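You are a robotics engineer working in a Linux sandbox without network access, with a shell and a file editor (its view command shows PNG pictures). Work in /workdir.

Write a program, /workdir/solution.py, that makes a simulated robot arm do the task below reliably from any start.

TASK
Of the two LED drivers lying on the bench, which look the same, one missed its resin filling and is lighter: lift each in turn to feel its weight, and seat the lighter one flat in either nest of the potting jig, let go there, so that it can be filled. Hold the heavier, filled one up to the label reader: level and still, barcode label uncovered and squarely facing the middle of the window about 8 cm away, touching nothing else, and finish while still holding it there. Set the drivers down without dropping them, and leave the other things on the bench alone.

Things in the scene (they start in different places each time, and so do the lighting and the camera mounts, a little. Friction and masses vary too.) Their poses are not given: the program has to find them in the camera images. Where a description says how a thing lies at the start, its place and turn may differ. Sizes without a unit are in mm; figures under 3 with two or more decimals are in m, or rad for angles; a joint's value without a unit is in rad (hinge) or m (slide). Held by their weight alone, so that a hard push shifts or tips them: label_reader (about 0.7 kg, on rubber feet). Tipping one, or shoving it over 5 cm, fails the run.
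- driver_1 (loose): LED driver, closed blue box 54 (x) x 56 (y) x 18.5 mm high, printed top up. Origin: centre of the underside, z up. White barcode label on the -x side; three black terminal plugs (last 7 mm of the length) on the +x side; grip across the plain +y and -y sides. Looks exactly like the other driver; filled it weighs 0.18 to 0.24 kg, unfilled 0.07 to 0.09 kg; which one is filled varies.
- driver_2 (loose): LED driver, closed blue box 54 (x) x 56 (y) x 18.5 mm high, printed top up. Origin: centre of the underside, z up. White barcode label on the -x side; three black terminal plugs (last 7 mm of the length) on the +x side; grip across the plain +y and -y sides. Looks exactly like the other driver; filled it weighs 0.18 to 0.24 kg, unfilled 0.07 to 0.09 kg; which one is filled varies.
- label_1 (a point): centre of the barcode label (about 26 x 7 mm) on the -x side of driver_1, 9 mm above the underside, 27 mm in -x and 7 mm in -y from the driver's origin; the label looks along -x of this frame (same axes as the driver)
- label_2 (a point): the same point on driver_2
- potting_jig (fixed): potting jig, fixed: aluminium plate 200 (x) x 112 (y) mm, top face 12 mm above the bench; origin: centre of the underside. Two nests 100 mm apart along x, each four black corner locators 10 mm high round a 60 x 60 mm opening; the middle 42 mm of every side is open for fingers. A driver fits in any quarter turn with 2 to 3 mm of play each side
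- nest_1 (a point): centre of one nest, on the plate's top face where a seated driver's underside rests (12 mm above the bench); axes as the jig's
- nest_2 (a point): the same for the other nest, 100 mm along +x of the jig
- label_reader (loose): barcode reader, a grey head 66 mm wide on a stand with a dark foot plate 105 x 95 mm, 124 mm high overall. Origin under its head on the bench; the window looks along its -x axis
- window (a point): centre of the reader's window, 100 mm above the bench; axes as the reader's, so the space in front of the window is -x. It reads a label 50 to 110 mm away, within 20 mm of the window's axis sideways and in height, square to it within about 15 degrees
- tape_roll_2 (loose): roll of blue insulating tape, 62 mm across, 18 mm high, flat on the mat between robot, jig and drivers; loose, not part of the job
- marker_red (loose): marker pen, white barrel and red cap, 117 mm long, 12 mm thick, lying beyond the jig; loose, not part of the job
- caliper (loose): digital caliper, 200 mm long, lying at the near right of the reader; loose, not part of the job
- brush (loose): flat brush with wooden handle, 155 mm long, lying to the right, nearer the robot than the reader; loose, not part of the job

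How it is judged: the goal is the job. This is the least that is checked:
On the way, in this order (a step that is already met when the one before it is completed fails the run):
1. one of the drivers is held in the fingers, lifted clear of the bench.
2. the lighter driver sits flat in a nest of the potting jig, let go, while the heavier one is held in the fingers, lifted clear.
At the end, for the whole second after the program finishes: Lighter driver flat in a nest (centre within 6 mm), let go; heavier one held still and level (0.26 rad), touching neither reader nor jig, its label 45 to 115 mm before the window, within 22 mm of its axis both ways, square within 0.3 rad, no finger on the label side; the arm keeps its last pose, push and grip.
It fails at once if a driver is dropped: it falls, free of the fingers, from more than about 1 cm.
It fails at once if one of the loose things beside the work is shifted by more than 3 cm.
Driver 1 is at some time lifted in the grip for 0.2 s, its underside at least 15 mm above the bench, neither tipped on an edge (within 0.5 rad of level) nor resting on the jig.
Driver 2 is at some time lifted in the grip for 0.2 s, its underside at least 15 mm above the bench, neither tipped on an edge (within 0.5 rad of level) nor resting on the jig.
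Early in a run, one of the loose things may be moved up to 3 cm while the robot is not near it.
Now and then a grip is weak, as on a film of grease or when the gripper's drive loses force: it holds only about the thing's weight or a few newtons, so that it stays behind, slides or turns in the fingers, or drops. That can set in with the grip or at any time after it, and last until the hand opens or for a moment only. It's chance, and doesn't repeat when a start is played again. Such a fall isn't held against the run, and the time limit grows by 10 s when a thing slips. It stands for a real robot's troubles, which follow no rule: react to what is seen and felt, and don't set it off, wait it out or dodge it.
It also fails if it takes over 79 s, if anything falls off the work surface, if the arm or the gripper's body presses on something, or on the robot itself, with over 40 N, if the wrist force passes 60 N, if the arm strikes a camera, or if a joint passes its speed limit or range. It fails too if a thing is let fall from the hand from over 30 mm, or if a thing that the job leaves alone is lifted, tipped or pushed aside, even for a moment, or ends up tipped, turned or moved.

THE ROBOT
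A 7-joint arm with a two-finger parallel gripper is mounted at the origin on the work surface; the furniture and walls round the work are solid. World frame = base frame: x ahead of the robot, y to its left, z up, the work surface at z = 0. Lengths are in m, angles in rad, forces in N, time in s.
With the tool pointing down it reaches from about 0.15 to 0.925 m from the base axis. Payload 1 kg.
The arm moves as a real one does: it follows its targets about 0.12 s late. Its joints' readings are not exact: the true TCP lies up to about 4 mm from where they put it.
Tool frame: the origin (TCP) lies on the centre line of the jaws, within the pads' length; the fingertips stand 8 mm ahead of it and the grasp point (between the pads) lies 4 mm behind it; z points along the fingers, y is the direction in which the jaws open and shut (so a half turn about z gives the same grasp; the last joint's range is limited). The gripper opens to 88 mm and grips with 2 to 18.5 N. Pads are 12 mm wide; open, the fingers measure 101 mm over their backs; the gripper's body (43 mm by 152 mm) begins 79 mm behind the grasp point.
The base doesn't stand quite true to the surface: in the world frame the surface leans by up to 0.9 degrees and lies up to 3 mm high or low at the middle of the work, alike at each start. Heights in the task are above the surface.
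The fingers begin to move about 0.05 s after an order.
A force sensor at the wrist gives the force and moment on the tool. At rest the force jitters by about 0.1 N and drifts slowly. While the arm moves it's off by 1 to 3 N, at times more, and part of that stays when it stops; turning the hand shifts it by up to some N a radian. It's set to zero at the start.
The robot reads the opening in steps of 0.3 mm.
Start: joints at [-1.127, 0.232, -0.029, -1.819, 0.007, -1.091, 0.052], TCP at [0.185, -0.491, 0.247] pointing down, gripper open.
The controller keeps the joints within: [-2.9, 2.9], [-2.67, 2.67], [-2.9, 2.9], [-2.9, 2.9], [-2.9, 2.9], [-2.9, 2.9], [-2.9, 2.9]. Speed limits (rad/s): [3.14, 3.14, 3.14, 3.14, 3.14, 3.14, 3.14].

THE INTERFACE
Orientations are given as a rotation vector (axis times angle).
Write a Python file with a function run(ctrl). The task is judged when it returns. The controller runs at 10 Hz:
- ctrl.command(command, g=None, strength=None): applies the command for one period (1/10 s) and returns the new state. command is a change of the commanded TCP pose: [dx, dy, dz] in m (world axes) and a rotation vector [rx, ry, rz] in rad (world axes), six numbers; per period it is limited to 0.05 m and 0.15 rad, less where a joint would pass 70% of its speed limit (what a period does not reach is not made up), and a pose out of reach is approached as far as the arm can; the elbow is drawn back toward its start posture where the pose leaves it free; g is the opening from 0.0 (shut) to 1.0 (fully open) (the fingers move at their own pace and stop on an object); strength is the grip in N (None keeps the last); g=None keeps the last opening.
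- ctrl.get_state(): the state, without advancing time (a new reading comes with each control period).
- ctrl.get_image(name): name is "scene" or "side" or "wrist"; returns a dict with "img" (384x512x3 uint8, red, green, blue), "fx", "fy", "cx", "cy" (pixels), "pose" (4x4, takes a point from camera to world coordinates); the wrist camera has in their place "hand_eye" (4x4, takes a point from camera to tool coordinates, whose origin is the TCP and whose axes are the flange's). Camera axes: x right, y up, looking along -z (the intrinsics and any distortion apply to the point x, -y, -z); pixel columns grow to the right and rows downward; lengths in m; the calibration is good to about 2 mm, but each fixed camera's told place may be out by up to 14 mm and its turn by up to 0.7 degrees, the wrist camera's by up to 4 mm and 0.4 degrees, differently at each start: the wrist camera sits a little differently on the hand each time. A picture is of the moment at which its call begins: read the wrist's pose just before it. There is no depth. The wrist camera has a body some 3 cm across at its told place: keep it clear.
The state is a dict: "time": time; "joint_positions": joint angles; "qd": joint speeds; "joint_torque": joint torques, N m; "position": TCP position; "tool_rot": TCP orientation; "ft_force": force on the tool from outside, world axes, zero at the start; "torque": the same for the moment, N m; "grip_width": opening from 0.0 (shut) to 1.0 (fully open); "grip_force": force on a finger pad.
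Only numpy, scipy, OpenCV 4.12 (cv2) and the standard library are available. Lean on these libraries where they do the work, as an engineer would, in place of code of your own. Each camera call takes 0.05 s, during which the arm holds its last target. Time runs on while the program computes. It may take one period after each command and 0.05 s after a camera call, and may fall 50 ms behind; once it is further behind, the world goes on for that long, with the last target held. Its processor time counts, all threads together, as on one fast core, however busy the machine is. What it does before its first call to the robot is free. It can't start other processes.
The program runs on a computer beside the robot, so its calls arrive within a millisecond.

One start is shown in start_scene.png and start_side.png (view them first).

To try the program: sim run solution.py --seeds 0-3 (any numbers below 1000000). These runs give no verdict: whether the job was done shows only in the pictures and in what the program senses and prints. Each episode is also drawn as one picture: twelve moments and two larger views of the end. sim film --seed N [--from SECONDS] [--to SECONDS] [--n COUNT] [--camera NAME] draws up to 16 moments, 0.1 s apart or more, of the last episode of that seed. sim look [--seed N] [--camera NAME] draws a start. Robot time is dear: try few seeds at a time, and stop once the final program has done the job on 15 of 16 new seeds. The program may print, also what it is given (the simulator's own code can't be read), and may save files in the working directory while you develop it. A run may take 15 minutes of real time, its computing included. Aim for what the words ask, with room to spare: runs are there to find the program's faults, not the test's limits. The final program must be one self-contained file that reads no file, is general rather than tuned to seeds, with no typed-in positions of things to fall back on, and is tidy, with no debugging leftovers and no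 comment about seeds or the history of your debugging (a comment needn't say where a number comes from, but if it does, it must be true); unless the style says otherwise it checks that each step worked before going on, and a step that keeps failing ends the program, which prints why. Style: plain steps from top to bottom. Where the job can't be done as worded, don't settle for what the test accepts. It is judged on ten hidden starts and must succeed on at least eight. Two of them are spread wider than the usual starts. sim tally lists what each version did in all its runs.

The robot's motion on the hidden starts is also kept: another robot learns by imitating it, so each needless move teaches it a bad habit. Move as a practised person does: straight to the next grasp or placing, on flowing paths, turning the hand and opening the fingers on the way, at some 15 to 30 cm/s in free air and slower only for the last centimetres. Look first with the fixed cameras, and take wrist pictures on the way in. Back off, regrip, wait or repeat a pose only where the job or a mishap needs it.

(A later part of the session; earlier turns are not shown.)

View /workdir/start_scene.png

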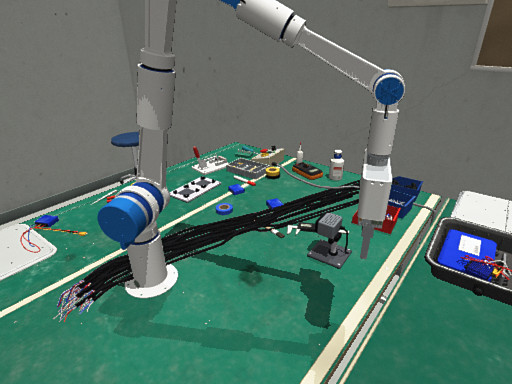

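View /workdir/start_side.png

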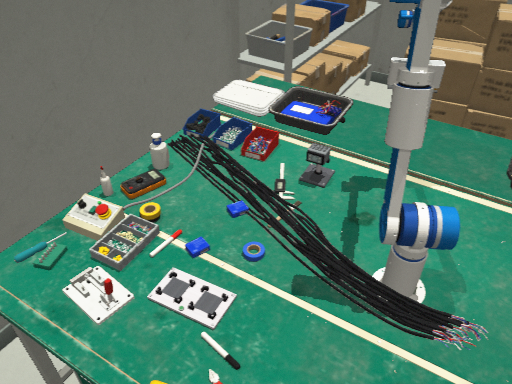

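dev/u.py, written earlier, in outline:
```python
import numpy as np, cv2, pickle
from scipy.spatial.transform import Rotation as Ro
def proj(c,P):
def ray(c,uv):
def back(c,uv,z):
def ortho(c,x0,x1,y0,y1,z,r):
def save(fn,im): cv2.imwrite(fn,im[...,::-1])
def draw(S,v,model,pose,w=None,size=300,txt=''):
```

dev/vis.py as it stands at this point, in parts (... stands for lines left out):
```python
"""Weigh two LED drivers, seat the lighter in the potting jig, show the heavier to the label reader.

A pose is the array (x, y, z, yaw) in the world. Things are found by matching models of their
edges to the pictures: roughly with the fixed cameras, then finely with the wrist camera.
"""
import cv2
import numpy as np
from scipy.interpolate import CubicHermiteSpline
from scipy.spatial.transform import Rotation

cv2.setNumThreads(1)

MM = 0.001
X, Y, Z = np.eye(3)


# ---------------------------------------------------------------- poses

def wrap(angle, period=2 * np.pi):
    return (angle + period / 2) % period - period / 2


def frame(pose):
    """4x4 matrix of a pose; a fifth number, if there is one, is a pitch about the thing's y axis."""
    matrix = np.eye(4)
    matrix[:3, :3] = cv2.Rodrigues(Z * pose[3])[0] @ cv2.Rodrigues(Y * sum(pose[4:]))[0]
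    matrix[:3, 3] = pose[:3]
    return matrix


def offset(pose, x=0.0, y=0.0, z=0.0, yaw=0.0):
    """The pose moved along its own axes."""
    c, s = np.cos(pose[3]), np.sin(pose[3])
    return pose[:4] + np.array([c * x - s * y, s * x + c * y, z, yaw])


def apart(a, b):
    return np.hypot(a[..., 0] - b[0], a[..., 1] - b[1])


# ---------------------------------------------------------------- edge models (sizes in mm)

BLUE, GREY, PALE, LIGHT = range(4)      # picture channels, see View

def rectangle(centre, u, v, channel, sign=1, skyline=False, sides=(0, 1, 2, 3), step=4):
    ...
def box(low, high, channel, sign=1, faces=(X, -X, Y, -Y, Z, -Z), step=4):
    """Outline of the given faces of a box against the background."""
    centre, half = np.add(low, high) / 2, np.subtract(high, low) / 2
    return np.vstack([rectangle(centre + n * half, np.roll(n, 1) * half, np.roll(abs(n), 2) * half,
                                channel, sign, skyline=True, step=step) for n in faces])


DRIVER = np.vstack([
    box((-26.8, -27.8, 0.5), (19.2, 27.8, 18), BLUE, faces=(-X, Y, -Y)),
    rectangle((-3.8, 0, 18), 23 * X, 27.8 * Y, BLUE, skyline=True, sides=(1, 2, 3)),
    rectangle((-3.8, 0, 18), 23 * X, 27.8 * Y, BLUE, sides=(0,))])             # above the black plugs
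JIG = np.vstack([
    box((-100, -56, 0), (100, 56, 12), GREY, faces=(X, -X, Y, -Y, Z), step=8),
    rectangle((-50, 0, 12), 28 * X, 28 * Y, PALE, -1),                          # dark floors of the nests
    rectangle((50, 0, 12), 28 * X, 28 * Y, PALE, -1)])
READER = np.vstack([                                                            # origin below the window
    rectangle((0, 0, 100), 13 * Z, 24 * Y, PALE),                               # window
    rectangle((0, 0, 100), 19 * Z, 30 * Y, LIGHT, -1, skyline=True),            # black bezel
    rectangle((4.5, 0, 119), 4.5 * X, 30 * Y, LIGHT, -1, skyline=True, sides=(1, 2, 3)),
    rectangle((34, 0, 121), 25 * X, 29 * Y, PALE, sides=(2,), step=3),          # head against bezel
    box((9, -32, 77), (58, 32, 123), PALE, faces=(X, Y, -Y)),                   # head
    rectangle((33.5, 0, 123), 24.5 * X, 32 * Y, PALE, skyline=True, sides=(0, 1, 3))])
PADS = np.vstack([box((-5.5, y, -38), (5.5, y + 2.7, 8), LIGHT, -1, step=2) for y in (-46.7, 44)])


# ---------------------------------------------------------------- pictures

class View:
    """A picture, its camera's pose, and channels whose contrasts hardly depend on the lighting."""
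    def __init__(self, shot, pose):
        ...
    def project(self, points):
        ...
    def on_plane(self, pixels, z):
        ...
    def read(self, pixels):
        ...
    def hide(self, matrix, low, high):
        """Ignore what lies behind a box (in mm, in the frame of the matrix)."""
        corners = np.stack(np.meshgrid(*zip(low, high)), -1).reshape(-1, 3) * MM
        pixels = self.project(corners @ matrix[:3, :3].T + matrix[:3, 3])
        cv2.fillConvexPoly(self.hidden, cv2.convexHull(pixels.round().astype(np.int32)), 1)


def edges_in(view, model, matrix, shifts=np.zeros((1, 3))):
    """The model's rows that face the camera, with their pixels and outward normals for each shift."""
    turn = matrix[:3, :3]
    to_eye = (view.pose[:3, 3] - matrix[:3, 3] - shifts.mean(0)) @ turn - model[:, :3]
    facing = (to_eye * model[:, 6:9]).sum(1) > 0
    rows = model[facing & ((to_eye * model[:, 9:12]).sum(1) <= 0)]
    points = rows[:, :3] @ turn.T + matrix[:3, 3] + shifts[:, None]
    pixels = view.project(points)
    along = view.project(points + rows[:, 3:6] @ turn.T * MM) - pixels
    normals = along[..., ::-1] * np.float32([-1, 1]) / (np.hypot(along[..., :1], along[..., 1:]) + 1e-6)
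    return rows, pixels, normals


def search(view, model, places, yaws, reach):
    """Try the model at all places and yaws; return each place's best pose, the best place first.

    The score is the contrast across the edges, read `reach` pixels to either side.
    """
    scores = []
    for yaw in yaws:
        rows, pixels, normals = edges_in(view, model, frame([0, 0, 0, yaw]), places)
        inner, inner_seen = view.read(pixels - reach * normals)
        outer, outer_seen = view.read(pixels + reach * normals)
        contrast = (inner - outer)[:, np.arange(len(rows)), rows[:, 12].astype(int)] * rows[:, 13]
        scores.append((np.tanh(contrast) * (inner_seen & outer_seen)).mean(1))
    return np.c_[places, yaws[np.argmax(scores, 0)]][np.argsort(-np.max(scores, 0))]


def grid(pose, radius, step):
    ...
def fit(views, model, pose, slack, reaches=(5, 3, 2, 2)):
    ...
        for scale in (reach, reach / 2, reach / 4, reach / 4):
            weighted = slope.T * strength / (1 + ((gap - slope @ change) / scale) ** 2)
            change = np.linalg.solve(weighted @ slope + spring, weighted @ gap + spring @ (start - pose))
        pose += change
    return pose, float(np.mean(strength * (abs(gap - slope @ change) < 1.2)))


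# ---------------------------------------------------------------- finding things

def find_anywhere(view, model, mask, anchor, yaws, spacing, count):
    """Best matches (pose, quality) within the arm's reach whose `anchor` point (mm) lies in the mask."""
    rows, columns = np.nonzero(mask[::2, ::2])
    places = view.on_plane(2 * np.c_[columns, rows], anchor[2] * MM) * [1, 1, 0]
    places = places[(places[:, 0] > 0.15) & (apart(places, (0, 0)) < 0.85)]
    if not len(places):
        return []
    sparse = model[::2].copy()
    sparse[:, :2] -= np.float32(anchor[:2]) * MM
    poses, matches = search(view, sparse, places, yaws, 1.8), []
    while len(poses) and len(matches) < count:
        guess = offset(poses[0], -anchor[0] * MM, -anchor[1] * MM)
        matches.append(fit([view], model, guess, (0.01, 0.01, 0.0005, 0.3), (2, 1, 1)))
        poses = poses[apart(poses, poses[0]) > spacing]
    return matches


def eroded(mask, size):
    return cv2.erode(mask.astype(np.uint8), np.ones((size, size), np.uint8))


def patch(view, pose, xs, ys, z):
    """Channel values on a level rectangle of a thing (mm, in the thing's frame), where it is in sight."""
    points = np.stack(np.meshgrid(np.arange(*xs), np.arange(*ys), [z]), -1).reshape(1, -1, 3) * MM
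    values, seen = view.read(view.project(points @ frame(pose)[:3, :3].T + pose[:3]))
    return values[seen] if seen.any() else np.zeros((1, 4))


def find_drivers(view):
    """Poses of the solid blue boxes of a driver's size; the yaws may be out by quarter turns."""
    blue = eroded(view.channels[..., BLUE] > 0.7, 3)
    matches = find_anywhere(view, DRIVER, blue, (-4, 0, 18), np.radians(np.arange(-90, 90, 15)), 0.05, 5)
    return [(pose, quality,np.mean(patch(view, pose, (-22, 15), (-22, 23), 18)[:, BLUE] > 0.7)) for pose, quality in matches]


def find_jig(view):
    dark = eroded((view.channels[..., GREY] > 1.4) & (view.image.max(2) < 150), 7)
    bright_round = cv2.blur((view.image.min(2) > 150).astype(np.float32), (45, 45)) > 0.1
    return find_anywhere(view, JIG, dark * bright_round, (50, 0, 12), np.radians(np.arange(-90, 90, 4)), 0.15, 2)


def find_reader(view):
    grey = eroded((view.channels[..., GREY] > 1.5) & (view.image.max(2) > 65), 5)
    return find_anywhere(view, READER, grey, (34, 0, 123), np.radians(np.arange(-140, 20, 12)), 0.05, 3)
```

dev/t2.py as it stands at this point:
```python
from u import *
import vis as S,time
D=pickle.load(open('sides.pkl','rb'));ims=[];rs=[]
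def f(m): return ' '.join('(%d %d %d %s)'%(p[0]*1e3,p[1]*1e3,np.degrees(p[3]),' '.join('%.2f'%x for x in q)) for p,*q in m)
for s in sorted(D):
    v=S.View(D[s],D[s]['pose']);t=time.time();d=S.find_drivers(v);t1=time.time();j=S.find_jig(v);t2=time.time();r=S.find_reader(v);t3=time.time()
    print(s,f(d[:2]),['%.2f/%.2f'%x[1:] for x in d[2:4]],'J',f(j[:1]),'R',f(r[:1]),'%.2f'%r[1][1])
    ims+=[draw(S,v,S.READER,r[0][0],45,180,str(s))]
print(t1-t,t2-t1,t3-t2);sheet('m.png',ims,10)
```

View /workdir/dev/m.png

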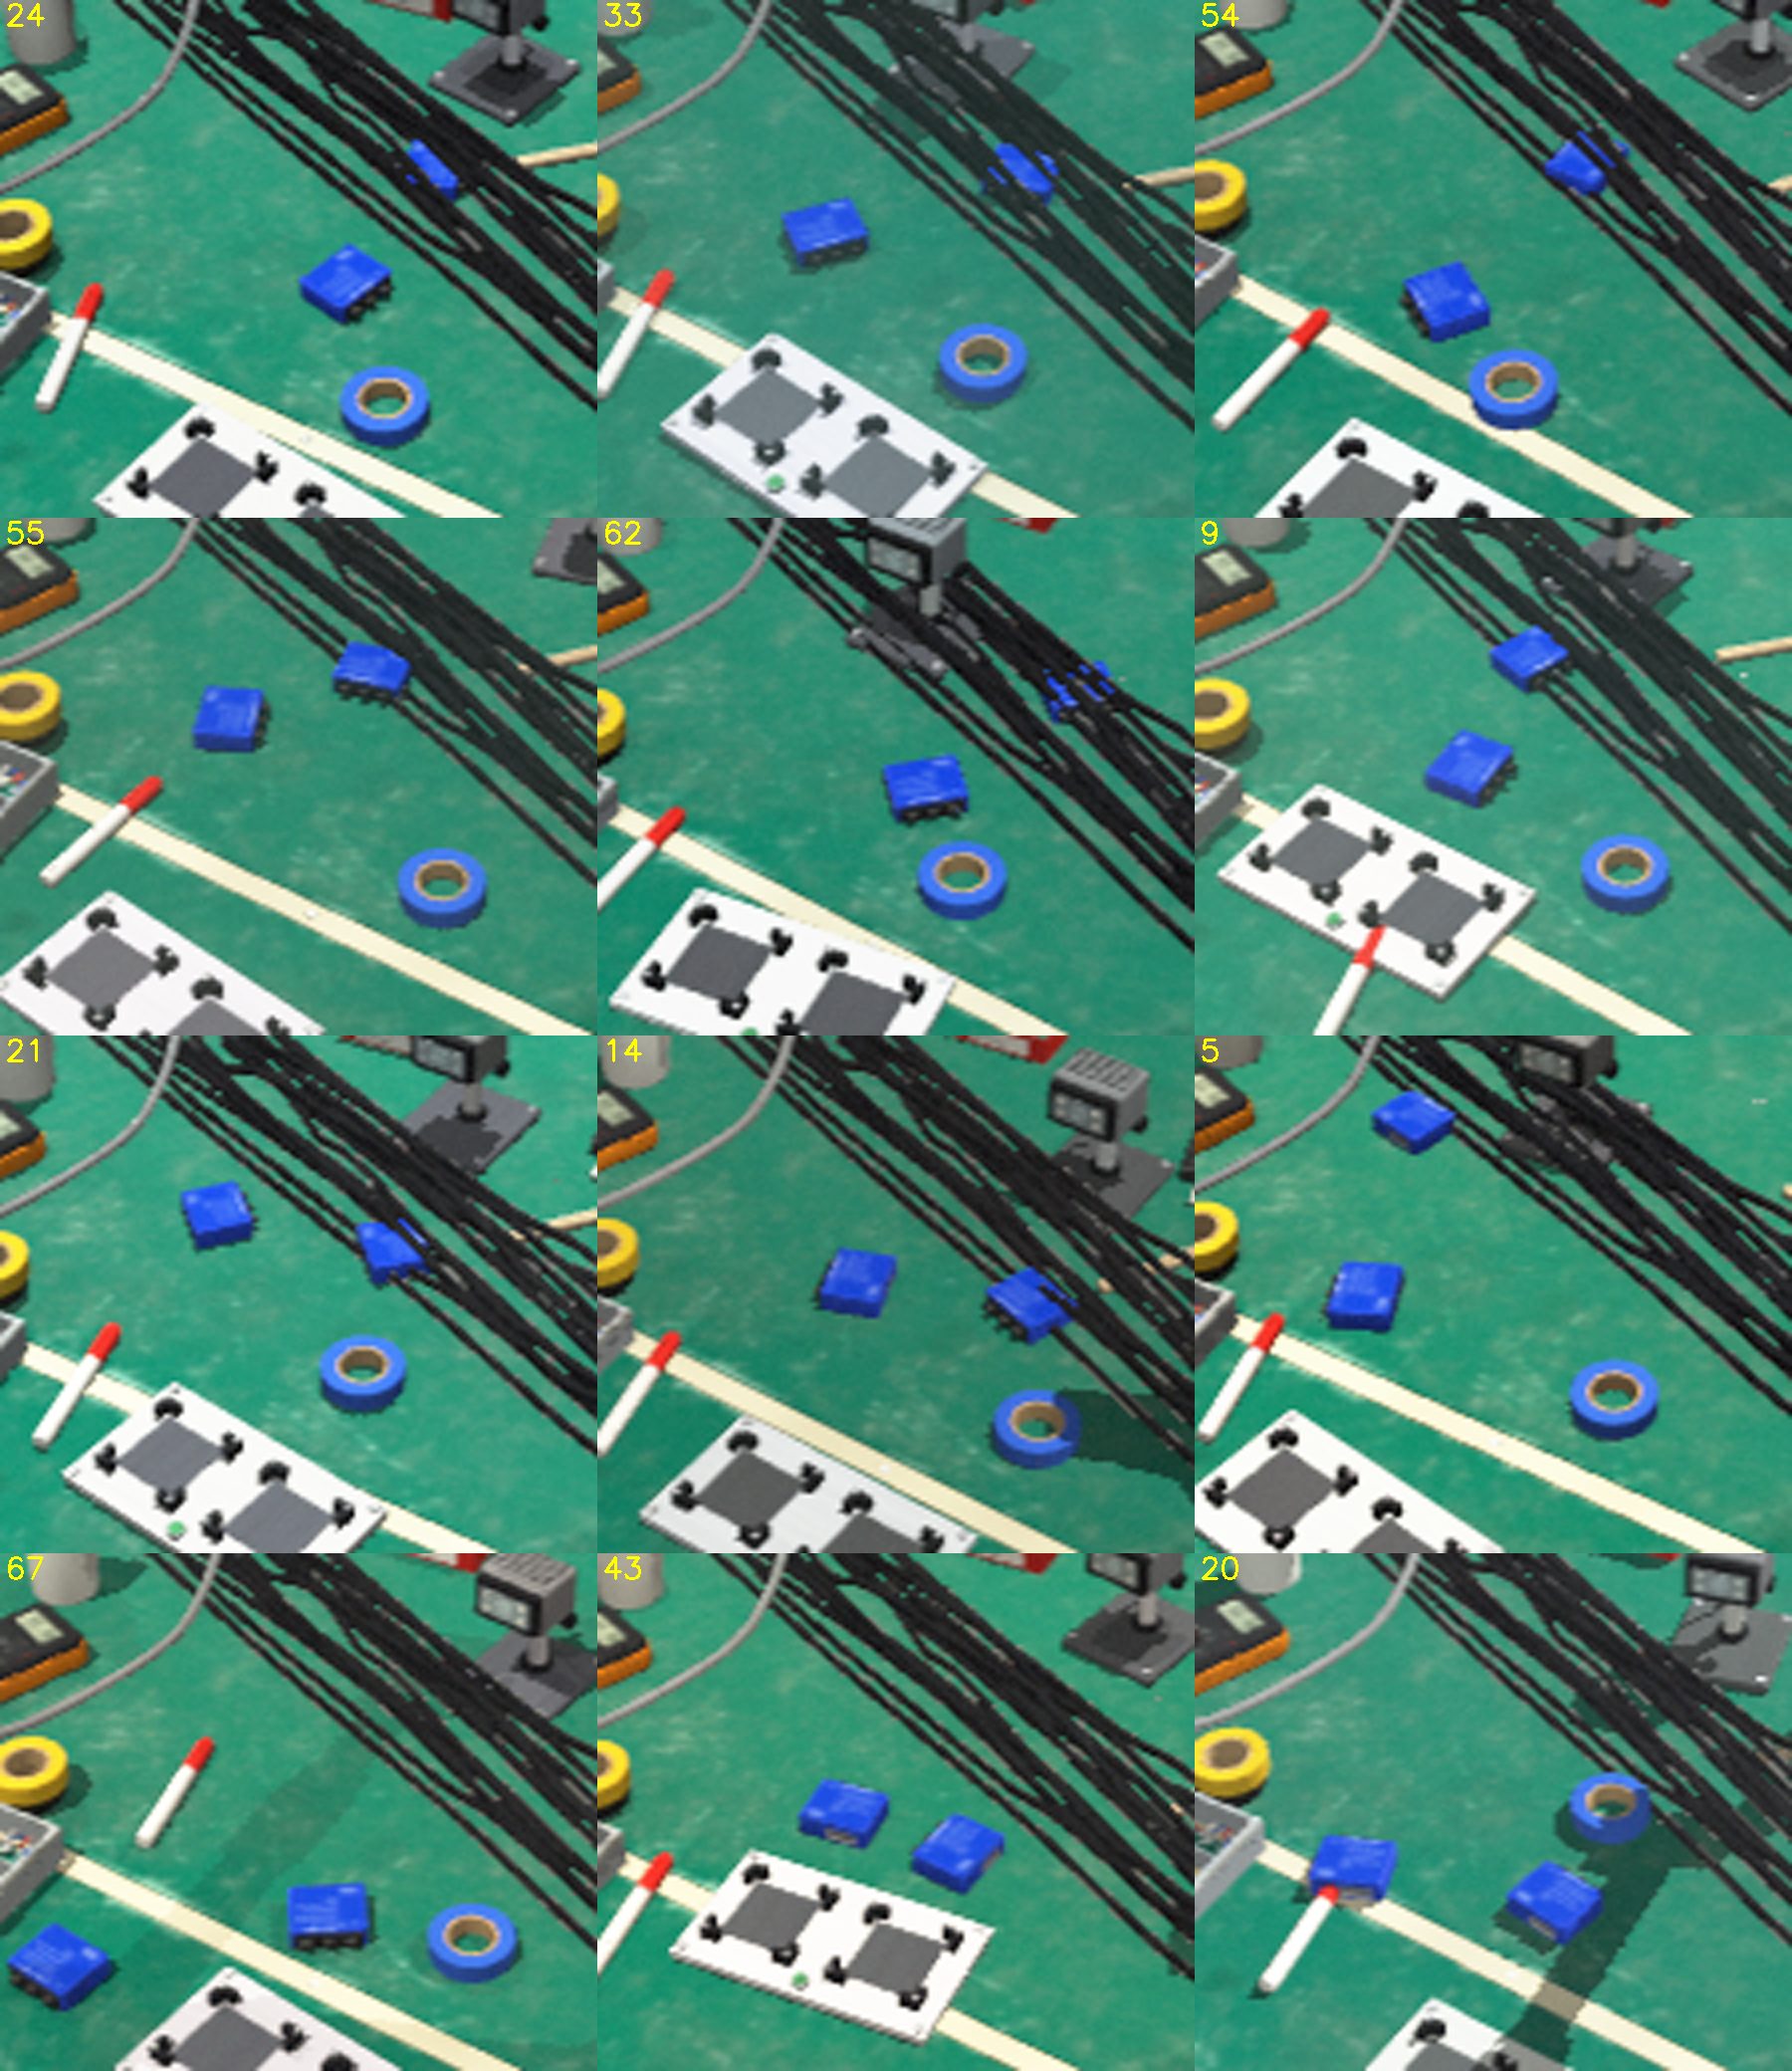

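```bash
cd /workdir; python3 - <<'E'
s=open('dev/vis.py').read()
s=s[:s.index('# ---------------------------------------------------------------- finding things')]
s=s.replace("from scipy.interpolate import CubicHermiteSpline\n","").replace("import cv2\n","from collections import deque\nfrom dataclasses import dataclass\n\nimport cv2\n")
a=s.index('DRIVER = ');b=s.index('JIG = ')
s=s[:a]+'''DRIVER = np.vstack([                                                            # origin below the blue body
    box((-23, -27.8, 0.5), (23, 27.8, 18), BLUE, faces=(-X, Y, -Y)),
    rectangle((0, 0, 18), 23 * X, 27.8 * Y, BLUE, skyline=True, sides=(1, 2, 3)),
    rectangle((0, 0, 18), 23 * X, 27.8 * Y, BLUE, sides=(0,))])                 # edge above the black plugs
'''+s[b:]
s=s.replace("box((9, -32, 77), (58, 32, 123)","box((9, -31.5, 77), (57, 31.5, 123)").replace("(33.5, 0, 123), 24.5 * X, 32 * Y","(33, 0, 123), 24 * X, 31.5 * Y").replace("-Y)),                   # head","-Y)),               # head")
s=s.replace("box((-5.5, y, -38), (5.5, y + 2.7, 8)","box((-5.8, y, -41.5), (5.2, y + 2.7, 4.5)")
s=s.replace("np.tanh(contrast)","np.tanh(3 * contrast)")
s=s.replace('''def apart(a, b):
    return np.hypot(a[..., 0] - b[0], a[..., 1] - b[1])
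''','''def relative(pose, base):
    """The pose in the axes of `base`: offset(base, *relative(pose, base)) is the pose again."""
    return np.r_[(pose[:3] - base[:3]) @ frame(base[:4])[:3, :3], wrap(pose[3] - base[3])]


def apart(a, b):
    return np.hypot(a[..., 0] - b[0], a[..., 1] - b[1])


def lattice(pose, xs, ys, zs):
    """World points for all combinations of these coordinates (mm, in the axes of the pose)."""
    return np.stack(np.meshgrid(xs, ys, zs), -1).reshape(-1, 3) * MM @ frame(pose)[:3, :3].T + pose[:3]
''')
a=s.index('    def hide(');b=s.index('def edges_in')
s=s[:a]+'''    def patch(self, pose, xs, ys, z):
        """Mean channel values on a level rectangle of a thing (mm, in its axes)."""
        points = lattice(pose, np.arange(*xs, 0.5), np.arange(*ys, 0.5), z)
        return self.read(self.project(points[None]))[0][0].mean(0)

    def hide(self, corners):
        """Ignore what lies behind the solid with these corners."""
        cv2.fillConvexPoly(self.hidden, cv2.convexHull(self.project(corners).round().astype(np.int32)), 1)


'''+s[b:]
s+='''# ---------------------------------------------------------------- finding things

class Failure(Exception):
    """The job cannot go on."""


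class Mishap(Exception):
    """A step went wrong and can be tried again."""


@dataclass
class Driver:
    pose: np.ndarray            # where it lies, or lay last
    in_sight: float             # share of it that the camera saw: cables may cover it
    weight: float = 0.0
    placed: bool = False        # the hand put it there, so its pose is known without a clear view


def eroded(mask, size):
    return cv2.erode(mask.astype(np.uint8), np.ones((size, size), np.uint8))


def find_anywhere(name, view, model, mask, anchor, yaws):
    """The model's best pose within the arm's reach that has its `anchor` point (mm) in the mask."""
    rows, columns = np.nonzero(mask[::2, ::2])
    places = view.on_plane(2 * np.c_[columns, rows], anchor[2] * MM) * [1, 1, 0]
    places = places[(places[:, 0] > 0.15) & (apart(places, (0, 0)) < 0.85)]
    sparse = model[::2].copy()
    sparse[:, :2] -= np.float32(anchor[:2]) * MM
    poses = search(view, sparse, places, yaws, 1.8) if len(places) else []
    matches = [(None, 0.0)]
    while len(poses) and len(matches) < 6:
        guess = offset(poses[0], -anchor[0] * MM, -anchor[1] * MM)
        matches.append(fit(view, model, guess, ON_BENCH, (2, 1, 1)))
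        poses = poses[apart(poses, poses[0]) > 0.04]
    pose, quality = max(matches, key=lambda match: match[1])
    if quality < 0.55:
        raise Failure(f"the {name} is not to be seen")
    return pose


def find_jig(view):
    nest_floor = eroded((view.channels[..., GREY] > 1.3) & (view.image.max(2) < 170), 7)
    near_plate = cv2.blur((view.image.min(2) > 130).astype(np.float32), (45, 45)) > 0.1
    yaws = np.radians(np.arange(-90, 90, 4))
    return find_anywhere("jig", view, JIG, nest_floor * near_plate, (50, 0, 12), yaws)


def find_reader(view):
    """Look for a grey head with a black bezel just below it, its window turned to the camera."""
    grey = eroded((view.channels[..., GREY] > 1.4) & (view.image.max(2) > 60), 5)
    light = cv2.blur(view.channels[..., LIGHT], (3, 3))
    darkest_below = cv2.erode(view.channels[..., LIGHT], np.ones((9, 5), np.uint8), anchor=(2, 0))
    yaws = np.arctan2(-view.pose[1, 2], -view.pose[0, 2]) + np.radians(np.arange(-80, 81, 10))
    return find_anywhere("reader", view, READER, grey * (light - darkest_below > 0.4), (33, 0, 123), yaws)


def blue_boxes(view, centre, radius, cell, turn):
    """Poses (up to a half turn) at which a driver explains the blue near `centre`, best first.

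    In a top view with cells of `cell` mm, a driver's outline must hold blue, must hold no other
    colour and must have no more blue round it. Black says nothing: it may be a cable on top.
    Each pose comes with the share of the outline that is blue.
    """
    centre = np.r_[centre[:3], 0]
    ticks = np.arange(-radius / MM - 45, radius / MM + 45, cell)
    points = lattice(centre, ticks, ticks, 18).reshape(len(ticks), len(ticks), 3)
    values, seen = view.read(view.project(points))
    blue = (values[..., BLUE] > 0.7) & seen
    blue = cv2.morphologyEx(blue.astype(np.float32), cv2.MORPH_CLOSE, np.ones((3, 3)))
    black = (values[..., GREY] > 1.25) & (values[..., LIGHT] < np.log(95))
    evidence = blue - 2 * (1 - blue) * (seen & ~black & (values[..., BLUE] < 0.3))
    half = int(45 / cell)
    yaws, scores = np.radians(np.arange(-90, 90, turn)), []
    for yaw in yaws:
        corners = view.project(lattice(offset(centre, yaw=yaw), (-23, 23), (-28, 28), (6, 18)))
        outline = (view.on_plane(corners, points[0, 0, 2]) - centre[:3])[:, :2] / (cell * MM) + half
        shape = np.zeros((2 * half + 1, 2 * half + 1), np.float32)
        cv2.fillConvexPoly(shape, cv2.convexHull(np.int32(outline * 16)), 1, shift=4)
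        scores.append(cv2.filter2D(evidence + blue, -1, shape))
    all_blue = cv2.boxFilter(blue, -1, shape.shape, normalize=False)
    best = (np.max(scores, 0) - all_blue) / shape.sum()
    best = cv2.GaussianBlur(best, (0, 0), 1) * (apart(points, centre) < radius)
    while best.max() > 0.03:
        at = np.unravel_index(best.argmax(), best.shape)
        yield np.r_[points[at][:2], centre[2], yaws[np.argmax([s[at] for s in scores])]], float(best[at])
        best[apart(points, points[at]) < 0.055] = 0


def fit_driver(view, guess, slack):
    """Fit a driver; the print on its top tells which quarter turn it lies in.

    Returns the pose, the fit's quality and how plainly the print was seen.
    """
    def print_contrast(pose):
        text, rating, blank = (view.patch(pose, xs, ys, 18.5)[GREY] for xs, ys in
                               [((-6, 11), (-19, -8)), ((-17, -11), (11, 22)), ((-7, 11), (12, 22))])
        return text + rating - 2 * blank

    turns = [np.r_[offset(guess, yaw=k * np.pi / 2), guess[4:]] for k in range(4)]
    pose, quality = fit(view, DRIVER, max(turns, key=print_contrast), slack, (10, 6, 3, 2))
    return pose, quality, print_contrast(pose)


def refind(view, model, guess, radius, step, reach, slack):
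    """Search round a guess, then fit."""
    pose = search(view, model[::2], grid(guess, radius, step), guess[3] + np.array([-0.1, 0, 0.1]), reach)[0]
    return fit(view, model, pose, slack, (reach + 1, reach // 2 + 1, reach // 2, reach // 2))


# ---------------------------------------------------------------- the arm

class Arm:
    """Moves the hand, pointing down, along straight legs that a running mean blends together.

    move() returns while the hand is still under way, so that one leg flows into the next.
    """

    def __init__(self, ctrl):
        self.ctrl = ctrl
        self.state = ctrl.get_state()
        self.goal = self.pose
        self.trail = deque([self.goal] * 4, maxlen=4)
        self.opening = MAX_OPENING
        self.grip = None                # the hand's pose in the axes of the driver it holds
        self.camera_error = np.zeros(3)
        self.trim()

    @property
    def rotation(self):
        return Rotation.from_rotvec(self.state["tool_rot"])

    @property
    def pose(self):
        ahead = self.rotation.apply(X)
        return np.r_[self.state["position"], np.arctan2(ahead[1], ahead[0])]

    @property
    def width(self):
        return self.state["grip_width"] * MAX_OPENING

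    def trim(self):
        """With the hand at rest in free air: let the next command make up what is left to the target."""
        self.sent = self.state["position"], self.rotation

    def tick(self):
        self.trail.append(self.goal)
        target = np.mean(self.trail, 0)
        rotation = Rotation.from_euler("xz", [np.pi, target[3]])
        change = np.r_[target[:3] - self.sent[0], (rotation * self.sent[1].inv()).as_rotvec()]
        self.state = self.ctrl.command(change, self.opening / MAX_OPENING, GRIP_FORCE)
        self.sent = target[:3], rotation
        if self.grip is not None and self.width < MIN_HELD_WIDTH:
            self.grip = None
            raise Mishap("the driver slipped out of the fingers")

    def move(self, goal, speed=FAST, stop_force=None):
        """Head for a pose. Returns False if an upward force beyond `stop_force` stopped the hand."""
        bearing = np.arctan2(goal[1], goal[0])
        start, leg = self.goal, np.r_[goal[:3], bearing + wrap(goal[3] - bearing)] - self.goal
        ticks = max(1, round(np.linalg.norm(leg[:3]) / speed / PERIOD), int(abs(leg[3]) / TURN_RATE / PERIOD) + 1)
        for k in range(1, ticks + 1):
            self.goal = start + leg * k / ticks
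            self.tick()
            if stop_force is not None and self.state["ft_force"][2] > stop_force:
                self.goal = np.r_[self.sent[0][:2], self.pose[2], self.goal[3]]
                self.trail.extend([self.goal] * len(self.trail))
                return False
        return True

    def settle(self, ticks=4):
        for _ in range(ticks):
            self.tick()

    def feel(self, ticks):
        """Mean upward force on the hand."""
        forces = []
        for _ in range(ticks):
            self.tick()
            forces.append(self.state["ft_force"][2])
        return np.mean(forces)

    def side_view(self):
        shot = self.ctrl.get_image("side")
        return View(shot, shot["pose"])

    def wrist_view(self):
        """A wrist picture with the fingers masked out."""
        self.state = self.ctrl.get_state()
        shot = self.ctrl.get_image("wrist")
        tool = np.eye(4)
        tool[:3] = np.c_[self.rotation.as_matrix(), self.state["position"] - self.rotation.apply(self.camera_error)]
        view = View(shot, tool @ shot["hand_eye"])
        pad = self.width / 2 / MM
        for side in (-1, 1):
            view.hide(lattice(self.pose, (-7, 7), (side * pad, side * (pad + 8)), (-8, 42)))
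            view.hide(lattice(self.pose, (-10, 10), (side * (pad + 1), side * (pad + 12)), (30, 70)))
        return view

    def calibrate_camera(self):
        """The open finger pads show how far the wrist camera sits from its told place."""
        shot = self.ctrl.get_image("wrist")
        view = View(shot, shot["hand_eye"])
        guess = search(view, PADS, grid(np.zeros(3), 0.007, MM), np.zeros(1), 3)[0]
        pose, quality = fit(view, PADS, guess, (0.004, 0.004, 0.004, 0.005))
        if quality > 0.5:
            self.camera_error = pose[:3]


def nearest_turn(pose, period, yaw):
    """The pose turned by whole periods to lie nearest to `yaw`, well inside the last joint's range."""
    bearing = np.arctan2(pose[1], pose[0])
    options = bearing + wrap(pose[3] - bearing + np.arange(0, 2 * np.pi, period))
    options = options[abs(options - bearing) < MAX_TWIST]
    return np.r_[pose[:3], options[np.argmin(abs(options - yaw))]]


def head_of(reader):
    return offset(reader, x=0.03)


def travel(arm, goal, reader):
    """Move through free air, bending the path round the reader's head if that is in the way."""
    bearing, head = np.arctan2(goal[1], goal[0]), head_of(reader)
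    line = np.linspace(arm.goal, np.r_[goal[:3], bearing + wrap(goal[3] - bearing)], 21)
    gaps = apart(line, head)
    if gaps.min() < min(READER_BERTH, gaps[0], gaps[-1]) - 0.01:
        via = line[gaps.argmin()]
        via[:2] = head[:2] + (via[:2] - head[:2]) * (READER_BERTH + 0.015) / gaps.min()
        arm.move(via)
    arm.move(goal)


def hits_reader(hand, reader):
    """Whether the gripper's body, lowered to the bench here, would touch the reader's head."""
    body = (tuple(hand[:2] / MM), (43 + 8, 152 + 8), np.degrees(hand[3]))
    head = (tuple(head_of(reader)[:2] / MM), (60, 66), np.degrees(reader[3]))
    return cv2.rotatedRectangleIntersection(body, head)[0] != cv2.INTERSECT_NONE


# ---------------------------------------------------------------- steps

@dataclass
class Bench:
    jig: np.ndarray
    reader: np.ndarray
    reader_from_side: np.ndarray        # the same pose as the side camera sees it
    drivers: list


def survey(arm):
    """Find everything roughly with the side camera."""
    view = arm.side_view()
    jig, reader = find_jig(view), find_reader(view)
    drivers = [Driver(*match) for match in blue_boxes(view, (jig + reader) / 2, 0.36, 2.5, 10)][:2]
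    if len(drivers) < 2:
        raise Failure("two drivers are not to be seen")
    # A covered driver goes first, because it is seen properly only in the hand; else the nearer one.
    drivers.sort(key=lambda driver: (driver.in_sight > COVERED, apart(driver.pose, reader)))
    return Bench(jig, reader, reader, drivers)


def pass_over_reader(arm, bench):
    """Measure the reader with the wrist camera on the way to the first driver."""
    head = head_of(bench.reader)
    grasp = nearest_turn(bench.drivers[0].pose, np.pi, arm.goal[3] / 2)
    share = apart(head, arm.goal) / (apart(head, arm.goal) + apart(head, grasp))
    yaw = arm.goal[3] + share * (grasp[3] - arm.goal[3])
    arm.move(offset(np.r_[head[:2], 0.23, yaw], x=-0.02))
    for _ in range(TRIES):
        reader, quality = refind(arm.wrist_view(), READER, bench.reader, 0.055, 0.004, 4, ON_BENCH)
        if quality > 0.55:
            break
        arm.settle(3)
    else:
        raise Failure("the wrist camera does not find the reader")
    bench.reader, head = reader, head_of(reader)
    clear = min(1.0, READER_BERTH / apart(head, grasp))
    beyond = np.r_[head[:2] + clear * (grasp - head)[:2], 0.17, yaw + clear * (grasp[3] - yaw)]
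    arm.move(arm.goal + (beyond - arm.goal) / 5)
    bench.reader_from_side = refind(arm.side_view(), READER, bench.reader_from_side, 0.04, 0.004, 2, ON_BENCH)[0]
    arm.move(beyond)


def watch_reader(arm, bench):
    """Follow the reader with the side camera, in case it has been moved since it was measured."""
    pose, quality = refind(arm.side_view(), READER, bench.reader_from_side, 0.04, 0.004, 2, ON_BENCH)
    if quality > 0.7 and apart(pose, bench.reader_from_side) > 0.004:
        bench.reader = bench.reader + pose - bench.reader_from_side
        bench.reader_from_side = pose


def look_at_driver(arm, bench, driver):
    """Update a lying driver's pose from the wrist camera. Returns whether it was seen clearly."""
    view = arm.wrist_view()
    other = next(d for d in bench.drivers if d is not driver)
    for rough, _ in blue_boxes(view, driver.pose, 0.06, 1.25, 5):
        if apart(rough, other.pose) > 0.04:
            pose, quality, printed = fit_driver(view, rough, FREE)
            clear = quality > 0.7 and printed > PRINT_SEEN
            if clear or not driver.placed or apart(rough, driver.pose) > 0.015:
                driver.pose = pose if clear else rough
            return clear
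    if not driver.placed:
        raise Mishap("the driver is not where it was seen")
    return False


def grasp_for(arm, bench, driver):
    """The hand's pose across the plain sides, or across the others if the reader leaves no room."""
    grasp = offset(driver.pose, z=GRASP_HEIGHT)
    if hits_reader(grasp, bench.reader):
        grasp[3] += np.pi / 2
    return nearest_turn(grasp, np.pi, arm.goal[3])


def look_in_hand(arm):
    """Measure how the driver sits in the fingers. Returns the view, with the driver masked out."""
    view = arm.wrist_view()
    expected = offset(arm.pose, *relative(np.zeros(4), arm.grip))
    guess = search(view, DRIVER, grid(expected, 0.016, 0.002), expected[3] + np.array([0, np.pi / 2]), 6)[0]
    pose, quality, printed = fit_driver(view, np.r_[guess, 0], (*FREE, 0.2))
    grip = relative(arm.pose, pose)
    if quality < 0.6 or printed < PRINT_SEEN or abs(pose[4]) > 0.1 or grip[2] > GRASP_HEIGHT + 0.007:
        raise Mishap("the driver does not sit properly in the fingers")
    arm.grip = grip
    view.hide(lattice(pose, (-24, 32), (-29, 29), (0, 19)))
    return view


def pick_up(arm, bench, driver):
    """Grip the driver, lift it and weigh it."""
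    grasp = grasp_for(arm, bench, driver)
    arm.opening = OPENING
    travel(arm, offset(grasp, z=0.075), bench.reader)
    for attempt in range(TRIES):
        clear = look_at_driver(arm, bench, driver)
        before, grasp = grasp, grasp_for(arm, bench, driver)
        steady = apart(grasp, before) < 0.005 and abs(grasp[3] - before[3]) < 0.15
        if attempt and steady:
            break
        arm.move(offset(grasp, z=0.045), BRISK)
    if not (clear or driver.placed):
        arm.opening = MAX_OPENING
    limit = arm.state["ft_force"][2] + BUMP
    if not (arm.move(offset(grasp, z=0.022), BRISK, limit) and arm.move(grasp, SLOW, limit)):
        raise Mishap("the fingers met something on the way down")
    arm.settle(3)

    arm.opening = 0.0
    arm.tick()
    empty = arm.feel(4)
    if not MIN_HELD_WIDTH < arm.width < 0.06:
        raise Mishap("the fingers did not close squarely on the driver")
    arm.grip = relative(arm.pose, driver.pose)
    lifted_from = arm.pose
    arm.move(offset(arm.goal, z=LIFT), BRISK)
    arm.settle(5)
    driver.weight = empty - arm.feel(5)
    look_in_hand(arm)
    driver.pose = offset(lifted_from, *relative(np.zeros(4), arm.grip))
    print(f"lifted a driver of {driver.weight / 9.81:.3f} kg")
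    if abs(wrap(arm.grip[3], np.pi)) > 0.3:
        raise Mishap("the driver had to be taken by its label side")


def lower(arm, rest):
    """Lower the held driver until it is felt to stand. Returns how far above `rest` that was."""
    hand = offset(rest, *arm.grip)
    hanging = arm.state["ft_force"][2]
    if arm.move(offset(hand, z=0.003), SLOW, hanging + BUMP):
        arm.move(offset(hand, z=-0.005), CREEP, hanging + TOUCH)
    return arm.pose[2] - hand[2]


def let_go(arm):
    """Open the fingers and draw them up past the driver."""
    arm.grip, arm.opening = None, min(max(OPENING, arm.width + 0.008), MAX_OPENING)
    arm.settle(3)
    arm.move(offset(arm.goal, z=0.045), BRISK)


def put_back(arm, bench, driver):
    """Set the driver down where it lay, a little further from the reader if the hand needs room."""
    away = (driver.pose - head_of(bench.reader)) * [1, 1, 0, 0]
    while hits_reader(driver.pose - away * 0.03, bench.reader):
        driver.pose = driver.pose + away * 0.03
    hand = offset(driver.pose, *arm.grip)
    if apart(hand, arm.goal) > 0.005:
        travel(arm, offset(hand, z=LIFT), bench.reader)
    arm.move(offset(hand, z=0.018), BRISK)
    lower(arm, driver.pose)
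    driver.placed = True
    let_go(arm)


def seat(arm, bench, driver):
    """Put the held driver into the nearer nest, let go, and check that it lies there."""
    def seat_pose():
        nest = offset(bench.jig, x=side * 0.05, z=0.012)
        yaw = nearest_turn(nest, np.pi / 2, arm.goal[3])[3] - arm.grip[3]
        nest[3] = yaw + wrap(nest[3] - yaw, np.pi / 2)
        return offset(nest, x=-PLUG_LENGTH / 2)

    side = 1 if relative(driver.pose, bench.jig)[0] > 0 else -1
    travel(arm, offset(offset(seat_pose(), *arm.grip), z=0.04), bench.reader)
    jig, quality = refind(look_in_hand(arm), JIG, bench.jig, 0.04, 0.004, 5, FREE)
    for _ in range(TRIES):
        if quality > 0.6:
            bench.jig = jig
        arm.move(offset(offset(seat_pose(), *arm.grip), z=0.02), BRISK)
        arm.settle()
        jig, quality = refind(look_in_hand(arm), JIG, bench.jig, 0.03, 0.004, 5, FREE)
        if quality > 0.6 and apart(jig, bench.jig) < 0.004:
            break
    else:
        put_back(arm, bench, driver)
        raise Failure("the wrist camera does not find the jig")
    bench.jig = jig
    rest = seat_pose()
    arm.move(offset(offset(rest, *arm.grip), z=0.017), SLOW)
    if lower(arm, rest) > 0.005:
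        arm.move(offset(arm.goal, z=0.03), BRISK)
        raise Mishap("the driver caught on the nest's corners")
    driver.pose, driver.placed = rest, True
    let_go(arm)
    look_at_driver(arm, bench, driver)
    if apart(driver.pose, rest) > 0.005 or abs(driver.pose[2] - rest[2]) > 0.005:
        raise Mishap("the driver does not lie flat in the nest")


def present(arm, bench, driver):
    """Hold the driver's label squarely before the reader's window, and check that it stays there."""
    watch_reader(arm, bench)
    label = offset(bench.reader, x=-READ_DISTANCE, z=WINDOW_HEIGHT, yaw=np.pi)
    shown = offset(label, *-LABEL)
    travel(arm, offset(shown, *arm.grip), bench.reader)
    arm.settle(6)
    look_in_hand(arm)
    error = relative(arm.pose, offset(shown, *arm.grip))
    if np.linalg.norm(error[:3]) > 0.008 or abs(error[3]) > 0.1:
        raise Mishap("the label did not end up before the window")


def recover(arm, bench, driver):
    """After a mishap: set the driver down if it is still held, else find where it lies."""
    if arm.grip is not None:
        try:
            return put_back(arm, bench, driver)
        except Mishap as why:
            print(why)
    arm.opening = MAX_OPENING
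    arm.settle(3)
    arm.move(np.r_[arm.pose[:2], 0.16, arm.goal[3]])
    arm.settle(3)
    other = next(d for d in bench.drivers if d is not driver)
    for view, radius in (arm.wrist_view(), 0.15), (arm.side_view(), 0.3):
        for pose, _ in blue_boxes(view, arm.pose * [1, 1, 0, 0], radius, 2.5, 10):
            if apart(pose, other.pose) > 0.04:
                driver.pose, driver.placed = pose, False
                return
    raise Failure("a driver is lost from sight")


def handle(arm, bench, driver, step=None):
    """Pick the driver up, unless it is held already, and do the step; try again after a mishap."""
    for _ in range(TRIES):
        try:
            if arm.grip is None:
                pick_up(arm, bench, driver)
            if step:
                step(arm, bench, driver)
            return
        except Mishap as why:
            reason = str(why)
            print(reason)
            recover(arm, bench, driver)
    raise Failure(f"{TRIES} tries failed; in the last one {reason}")


def run(ctrl):
    arm = Arm(ctrl)
    try:
        arm.calibrate_camera()
        bench = survey(arm)
        pass_over_reader(arm, bench)

        # Weigh the first driver. Unless it is plainly the unfilled one, compare it with the second.
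        light, heavy = first, second = bench.drivers
        handle(arm, bench, first)
        if first.weight > SURELY_UNFILLED:
            handle(arm, bench, first, put_back)
            handle(arm, bench, second)
            if second.weight < first.weight:
                light, heavy = second, first
            else:
                handle(arm, bench, second, put_back)

        watch_reader(arm, bench)
        handle(arm, bench, light, seat)
        watch_reader(arm, bench)
        handle(arm, bench, heavy, present)
        print("done: the lighter driver is in its nest, the heavier one is before the reader")
    except Failure as why:
        print(f"stopped: {why}")
'''
s=s.replace('''X, Y, Z = np.eye(3)
''','''X, Y, Z = np.eye(3)

PERIOD = 0.1
FAST, BRISK, SLOW, CREEP = 0.26, 0.14, 0.06, 0.012      # m/s
TURN_RATE = 1.3                 # rad/s
MAX_TWIST = 2.2                 # of the hand against the arm's bearing
MAX_OPENING, OPENING, MIN_HELD_WIDTH = 0.088, 0.070, 0.044
GRIP_FORCE = 18.5
TOUCH, BUMP = 3.0, 6.0          # N: a driver stands; something is in the way
TRIES = 4

GRASP_HEIGHT = 0.012            # TCP above a driver's underside
LIFT = 0.04
PLUG_LENGTH = 0.007
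LABEL = np.array([-0.0235, -0.007, 0.009])              # from below the middle of the blue body
SURELY_UNFILLED = 1.15          # N; unfilled is at most 0.9 N, filled at least 1.75 N
READ_DISTANCE, WINDOW_HEIGHT = 0.08, 0.1
READER_BERTH = 0.12             # kept between the TCP and the middle of the reader's head

COVERED = 0.7                   # less of a driver than this is in sight
PRINT_SEEN = 0.15
ON_BENCH, FREE = (0.02, 0.02, 0.0003, 0.3), (0.02, 0.02, 0.01, 0.3)     # slack of a fit
''')
# single-view fit
a=s.index('def fit(');b=s.index('# ---------------------------------------------------------------- finding')
s=s[:a]+'''def fit(view, model, start, slack, reaches=(5, 3, 2, 2)):
    """Pull the model's edges onto the picture's, looking `reaches` pixels far (robust Gauss-Newton).

    `slack` is how far each number of the pose is expected to be out.
    Returns the pose and the share of the model's visible edges that was found.
    """
    pose = np.array(start, float)
    for reach in reaches:
        rows, (pixels,), (normals,) = edges_in(view, model, frame(pose))
        steps = np.arange(-reach - 1, reach + 1.1, 0.5)
        values, seen = view.read(pixels[:, None] + steps[:, None] * normals[:, None])
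        seen = seen.all(1)
        if seen.sum() < 16:
            return pose, 0.0
        profile = values[np.arange(len(rows)), :, rows[:, 12].astype(int)] * rows[:, 13:]
        fall, where = profile[:, :-3] - profile[:, 3:], (steps[:-3] + steps[3:]) / 2
        peak = abs(where - where[fall.argmax(1), None]) < 1.1
        crest = np.maximum(fall - 0.5 * fall.max(1, keepdims=True), 1e-6) * peak
        gap = crest @ where / crest.sum(1)
        strength = np.clip(fall.max(1) / 0.2 - 0.5, 0, 1) * seen

        nudged = np.array([frame(p) for p in pose + np.eye(len(pose)) * MM])
        moved = view.project(rows[:, :3] @ nudged[:, :3, :3].transpose(0, 2, 1) + nudged[:, None, :3, 3])
        slope = ((moved - pixels) * normals).sum(2).T / MM
        change, spring = np.zeros(len(pose)), np.diag(np.power(slack, -2.0))
        for scale in (reach, reach / 2, reach / 4, reach / 4):
            weighted = slope.T * strength / (1 + ((gap - slope @ change) / scale) ** 2)
            change = np.linalg.solve(weighted @ slope + spring, weighted @ gap + spring @ (start - pose))
        pose += change
    return pose, float(np.mean((strength * (abs(gap - slope @ change) < 1.2))[seen]))


'''+s[b:]
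open('solution.py','w').write(s)
E
cd dev; cat > t2.py <<'E'
from u import *
import sys;sys.path.insert(0,'..')
import solution as S,time
D=pickle.load(open('sides.pkl','rb'));ims=[];rs=[]
def f(m): return ' '.join('(%d %d %d %s)'%(p[0]*1e3,p[1]*1e3,np.degrees(p[3]),' '.join('%.2f'%x for x in q)) for p,*q in m)
Q=[];fit=S.fit
def ff(*a):
    r=fit(*a);Q.append(round(r[1],2));return r
S.fit=ff
for s in sorted(D):
    Q.clear();v=S.View(D[s],D[s]['pose']);t=time.time();j=S.find_jig(v);qj=sorted(Q)[::-1][:2];Q.clear();t1=time.time();r=S.find_reader(v);t2=time.time();d=list(S.blue_boxes(v,(j+r)/2,.36,2.5,10));t3=time.time()
    print(s,f(d),'J',f([(j,*qj)]),'R',f([(r,)]),Q[0],max(Q[1:]))
    ims+=[draw(S,v,S.READER,r,45,120,str(s))]
print(t1-t,t2-t1,t3-t2);sheet('m.png',ims,10)
E
python3 t2.py
```

```text
0 (530 21 -40 0.53) (515 209 -20 0.49) J (350 312 -10 0.89 0.54) R (480 -248 -79 ) 0.79 0.41
1 (623 28 40 0.64) (566 128 -40 0.48) J (389 259 11 0.78 0.50) R (548 -57 -91 ) 0.94 0.51
2 (645 25 20 0.69) (560 162 -10 0.61) J (396 301 -8 0.86 0.55) R (525 -95 -102 ) 0.76 0.52
3 (617 132 10 0.63) (427 29 -29 0.63) J (433 269 2 0.79 0.45) R (417 -84 -101 ) 0.89 0.67
4 (447 75 29 0.63) (570 58 20 0.62) J (495 282 5 0.83 0.41) R (535 -46 -88 ) 0.91 0.81
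5 (661 -46 80 0.70) (573 138 29 0.60) J (460 317 -7 0.82 0.54) R (827 23 -144 ) 0.66 0.56
6 (664 28 -90 0.64) (469 183 -29 0.51) J (372 304 7 0.89 0.46) R (507 -72 -103 ) 0.43 0.77
7 (576 166 59 0.62) (439 189 50 0.60) J (445 325 -5 0.82 0.47) R (547 -122 -73 ) 0.82 0.76
8 (484 7 -50 0.50) (556 162 -50 0.41) J (386 317 7 0.84 0.45) R (511 -167 -92 ) 0.92 0.43
9 (561 -48 -20 0.58) (524 81 10 0.58) J (508 210 1 0.77 0.41) R (570 -137 -95 ) 0.83 0.69
10 (577 -37 50 0.62) (462 84 20 0.54) J (472 220 -7 0.80 0.49) R (472 -161 -78 ) 0.95 0.51
11 (502 10 -90 0.59) (659 42 80 0.57) J (457 179 -8 0.86 0.44) R (472 -119 -100 ) 0.9 0.54
12 (584 122 0 0.64) (579 -44 -70 0.60) J (446 301 -3 0.88 0.50) R (417 -116 -79 ) 0.89 0.6
13 (489 193 59 0.60) (534 83 -50 0.51) J (456 323 -4 0.87 0.49) R (522 -141 -105 ) 0.95 0.64
14 (416 9 70 0.67) (536 64 20 0.65) J (427 272 0 0.87 0.43) R (450 -109 -88 ) 0.97 0.68
15 (565 56 50 0.65) (400 184 -70 0.47) J (448 322 -10 0.84 0.51) R (468 -108 -92 ) 0.88 0.67
16 (631 136 10 0.63) (516 161 -59 0.51) J (372 292 -2 0.89 0.47) R (495 -118 -75 ) 0.88 0.62
17 (580 136 40 0.64) (460 103 80 0.59) J (442 293 -2 0.89 0.43) R (432 -160 -86 ) 0.92 0.56
18 (583 -23 59 0.74) (423 6 20 0.69) J (434 316 -8 0.84 0.53) R (442 -108 -86 ) 0.95 0.52
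19 (628 -39 50 0.71) (553 137 59 0.61) J (435 326 -9 0.86 0.49) R (382 -266 -85 ) 0.89 0.79
20 (426 130 -90 0.61) (568 183 -59 0.45) J (351 302 1 0.85 0.49) R (461 -150 -74 ) 0.97 0.46
21 (606 9 50 0.63) (464 -25 50 0.57) J (437 240 -5 0.81 0.58) R (501 -156 -93 ) 0.87 0.66
22 (642 37 50 0.63) (497 135 10 0.55) J (382 295 4 0.88 0.46) R (417 -229 -78 ) 0.82 0.69
23 (650 94 40 0.68) (527 152 40 0.65) J (403 296 -8 0.88 0.44) R (572 -122 -97 ) 0.82 0.64
24 (472 63 -10 0.62) (479 -81 10 0.34) J (405 272 -5 0.84 0.45) R (499 -179 -99 ) 0.9 0.77
25 (536 -12 -20 0.63) (584 145 -40 0.46) J (483 274 -2 0.79 0.48) R (460 -94 -80 ) 0.91 0.47
26 (585 175 29 0.63) (445 55 -50 0.54) J (377 291 5 0.84 0.44) R (523 -86 -98 ) 0.88 0.72
27 (597 -22 10 0.71) (505 99 59 0.65) J (439 258 12 0.80 0.52) R (536 -149 -79 ) 0.97 0.46
28 (516 59 -20 0.63) (636 67 -40 0.53) J (386 287 5 0.88 0.45) R (625 -88 -73 ) 0.9 0.52
29 (616 130 -10 0.50) (471 122 -50 0.44) J (457 279 -4 0.82 0.42) R (465 -214 -90 ) 0.82 0.52
30 (512 65 40 0.68) (569 167 -20 0.57) J (401 281 2 0.89 0.47) R (443 -171 -102 ) 0.92 0.5
31 (485 9 50 0.69) (643 32 -90 0.58) J (394 250 0 0.82 0.57) R (492 -150 -101 ) 0.85 0.64
32 (573 65 29 0.66) (456 150 29 0.61) J (371 278 -3 0.85 0.40) R (465 -38 -84 ) 0.83 0.74
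33 (548 70 -40 0.47) (460 -72 20 0.37) J (429 235 -4 0.83 0.52) R (576 -119 -86 ) 0.74 0.63
34 (594 153 59 0.57) (574 10 -29 0.47) J (428 232 11 0.86 0.40) R (356 -291 -90 ) 0.86 0.54
35 (596 112 70 0.62) (569 9 -70 0.56) J (424 187 -5 0.88 0.49) R (448 -87 -80 ) 0.84 0.54
36 (516 -40 -90 0.65) (616 59 -50 0.52) J (394 303 -5 0.84 0.41) R (464 -119 -90 ) 0.9 0.7
37 (566 215 -70 0.52) (446 87 -40 0.51) J (397 291 -1 0.86 0.44) R (405 -176 -93 ) 0.88 0.54
38 (516 2 -10 0.70) (478 162 -20 0.55) J (435 329 -2 0.75 0.48) R (406 -248 -91 ) 0.64 0.8
39 (522 56 50 0.60) (419 81 -70 0.45) J (498 276 4 0.82 0.41) R (590 -114 -77 ) 0.73 0.72
40 (458 81 10 0.65) (553 108 0 0.65) J (406 248 1 0.84 0.53) R (376 -160 -93 ) 0.94 0.42
41 (463 67 -50 0.46) (553 177 -70 0.37) J (428 275 3 0.84 0.39) R (414 -105 -80 ) 0.9 0.64
42 (454 54 -10 0.64) (529 141 -40 0.51) J (491 297 5 0.80 0.47) R (502 -88 -77 ) 0.89 0.59
43 (439 69 0 0.61) (531 79 -80 0.53) J (464 187 8 0.87 0.48) R (459 -192 -96 ) 0.97 0.68
44 (441 61 -20 0.53) (636 31 -40 0.48) J (455 289 11 0.85 0.43) R (457 -52 -95 ) 0.77 0.49
45 (613 64 -50 0.52) (548 197 -50 0.51) J (386 281 12 0.89 0.54) R (420 -132 -103 ) 0.94 0.57
46 (633 -35 20 0.67) (588 134 40 0.58) J (454 227 3 0.82 0.39) R (441 -273 -85 ) 0.84 0.72
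47 (648 87 70 0.61) (593 -5 -80 0.61) J (450 318 -8 0.91 0.52) R (460 -284 -75 ) 0.89 0.61
48 (451 145 20 0.63) (654 13 -29 0.49) J (429 268 -4 0.83 0.45) R (433 -121 -71 ) 0.93 0.51
49 (422 39 70 0.64) (570 36 70 0.60) J (480 211 3 0.80 0.44) R (470 -82 -71 ) 0.85 0.73
50 (597 85 59 0.65) (419 83 59 0.64) J (449 283 9 0.81 0.48) R (465 -136 -92 ) 0.96 0.51
51 (569 -22 -80 0.63) (432 72 -90 0.61) J (398 273 0 0.85 0.48) R (401 -192 -105 ) 0.91 0.52
52 (572 197 -90 0.60) (437 102 -70 0.57) J (401 294 11 0.91 0.46) R (593 -64 -92 ) 0.93 0.51
53 (615 84 29 0.69) (538 159 50 0.62) J (380 309 10 0.87 0.54) R (441 -240 -81 ) 0.85 0.56
54 (500 132 59 0.64) (505 -47 10 0.47) J (388 305 2 0.90 0.50) R (477 -201 -101 ) 0.94 0.55
55 (577 76 29 0.66) (514 -31 -70 0.59) J (455 324 -5 0.84 0.42) R (433 -237 -71 ) 0.88 0.42
56 (576 124 59 0.66) (416 172 80 0.60) J (378 290 6 0.87 0.42) R (500 -135 -90 ) 0.95 0.48
57 (572 33 -80 0.61) (502 173 -90 0.56) J (346 307 -2 0.90 0.49) R (433 -250 -79 ) 0.87 0.55
58 (607 10 10 0.66) (549 180 -10 0.58) J (430 324 -6 0.85 0.59) R (518 -103 -101 ) 0.89 0.49
59 (501 189 -20 0.52) (584 102 -50 0.50) J (388 323 -2 0.88 0.43) R (394 -169 -71 ) 0.96 0.45
60 (546 -12 29 0.70) (578 112 -10 0.57) J (474 212 12 0.89 0.47) R (427 -206 -72 ) 0.93 0.44
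61 (654 94 50 0.64) (456 119 -90 0.58) J (446 293 9 0.87 0.45) R (402 -129 -75 ) 0.92 0.77
62 (472 60 -40 0.55) (437 -97 -40 0.23) J (438 264 11 0.77 0.53) R (580 -54 -87 ) 0.93 0.53
63 (565 2 0 0.71) (520 157 0 0.65) J (442 331 0 0.84 0.51) R (372 -196 -94 ) 0.98 0.49
64 (421 151 80 0.56) (561 221 -90 0.55) J (359 298 7 0.87 0.47) R (504 -265 -80 ) 0.89 0.78
65 (568 66 29 0.67) (461 118 -50 0.52) J (506 250 -4 0.77 0.56) R (521 -107 -105 ) 0.9 0.56
66 (430 148 50 0.64) (560 178 70 0.57) J (434 296 -10 0.85 0.51) R (410 -159 -102 ) 0.89 0.68
67 (569 284 -90 0.58) (441 147 -50 0.54) J (381 285 -3 0.87 0.51) R (461 -125 -92 ) 0.96 0.59
68 (595 63 10 0.69) (547 213 10 0.62) J (438 329 0 0.89 0.52) R (601 -92 -99 ) 0.72 0.51
69 (481 132 10 0.59) (551 -7 -70 0.58) J (461 308 6 0.81 0.41) R (442 -84 -90 ) 0.92 0.71
0.08649682998657227 0.11662006378173828 0.10636186599731445
```

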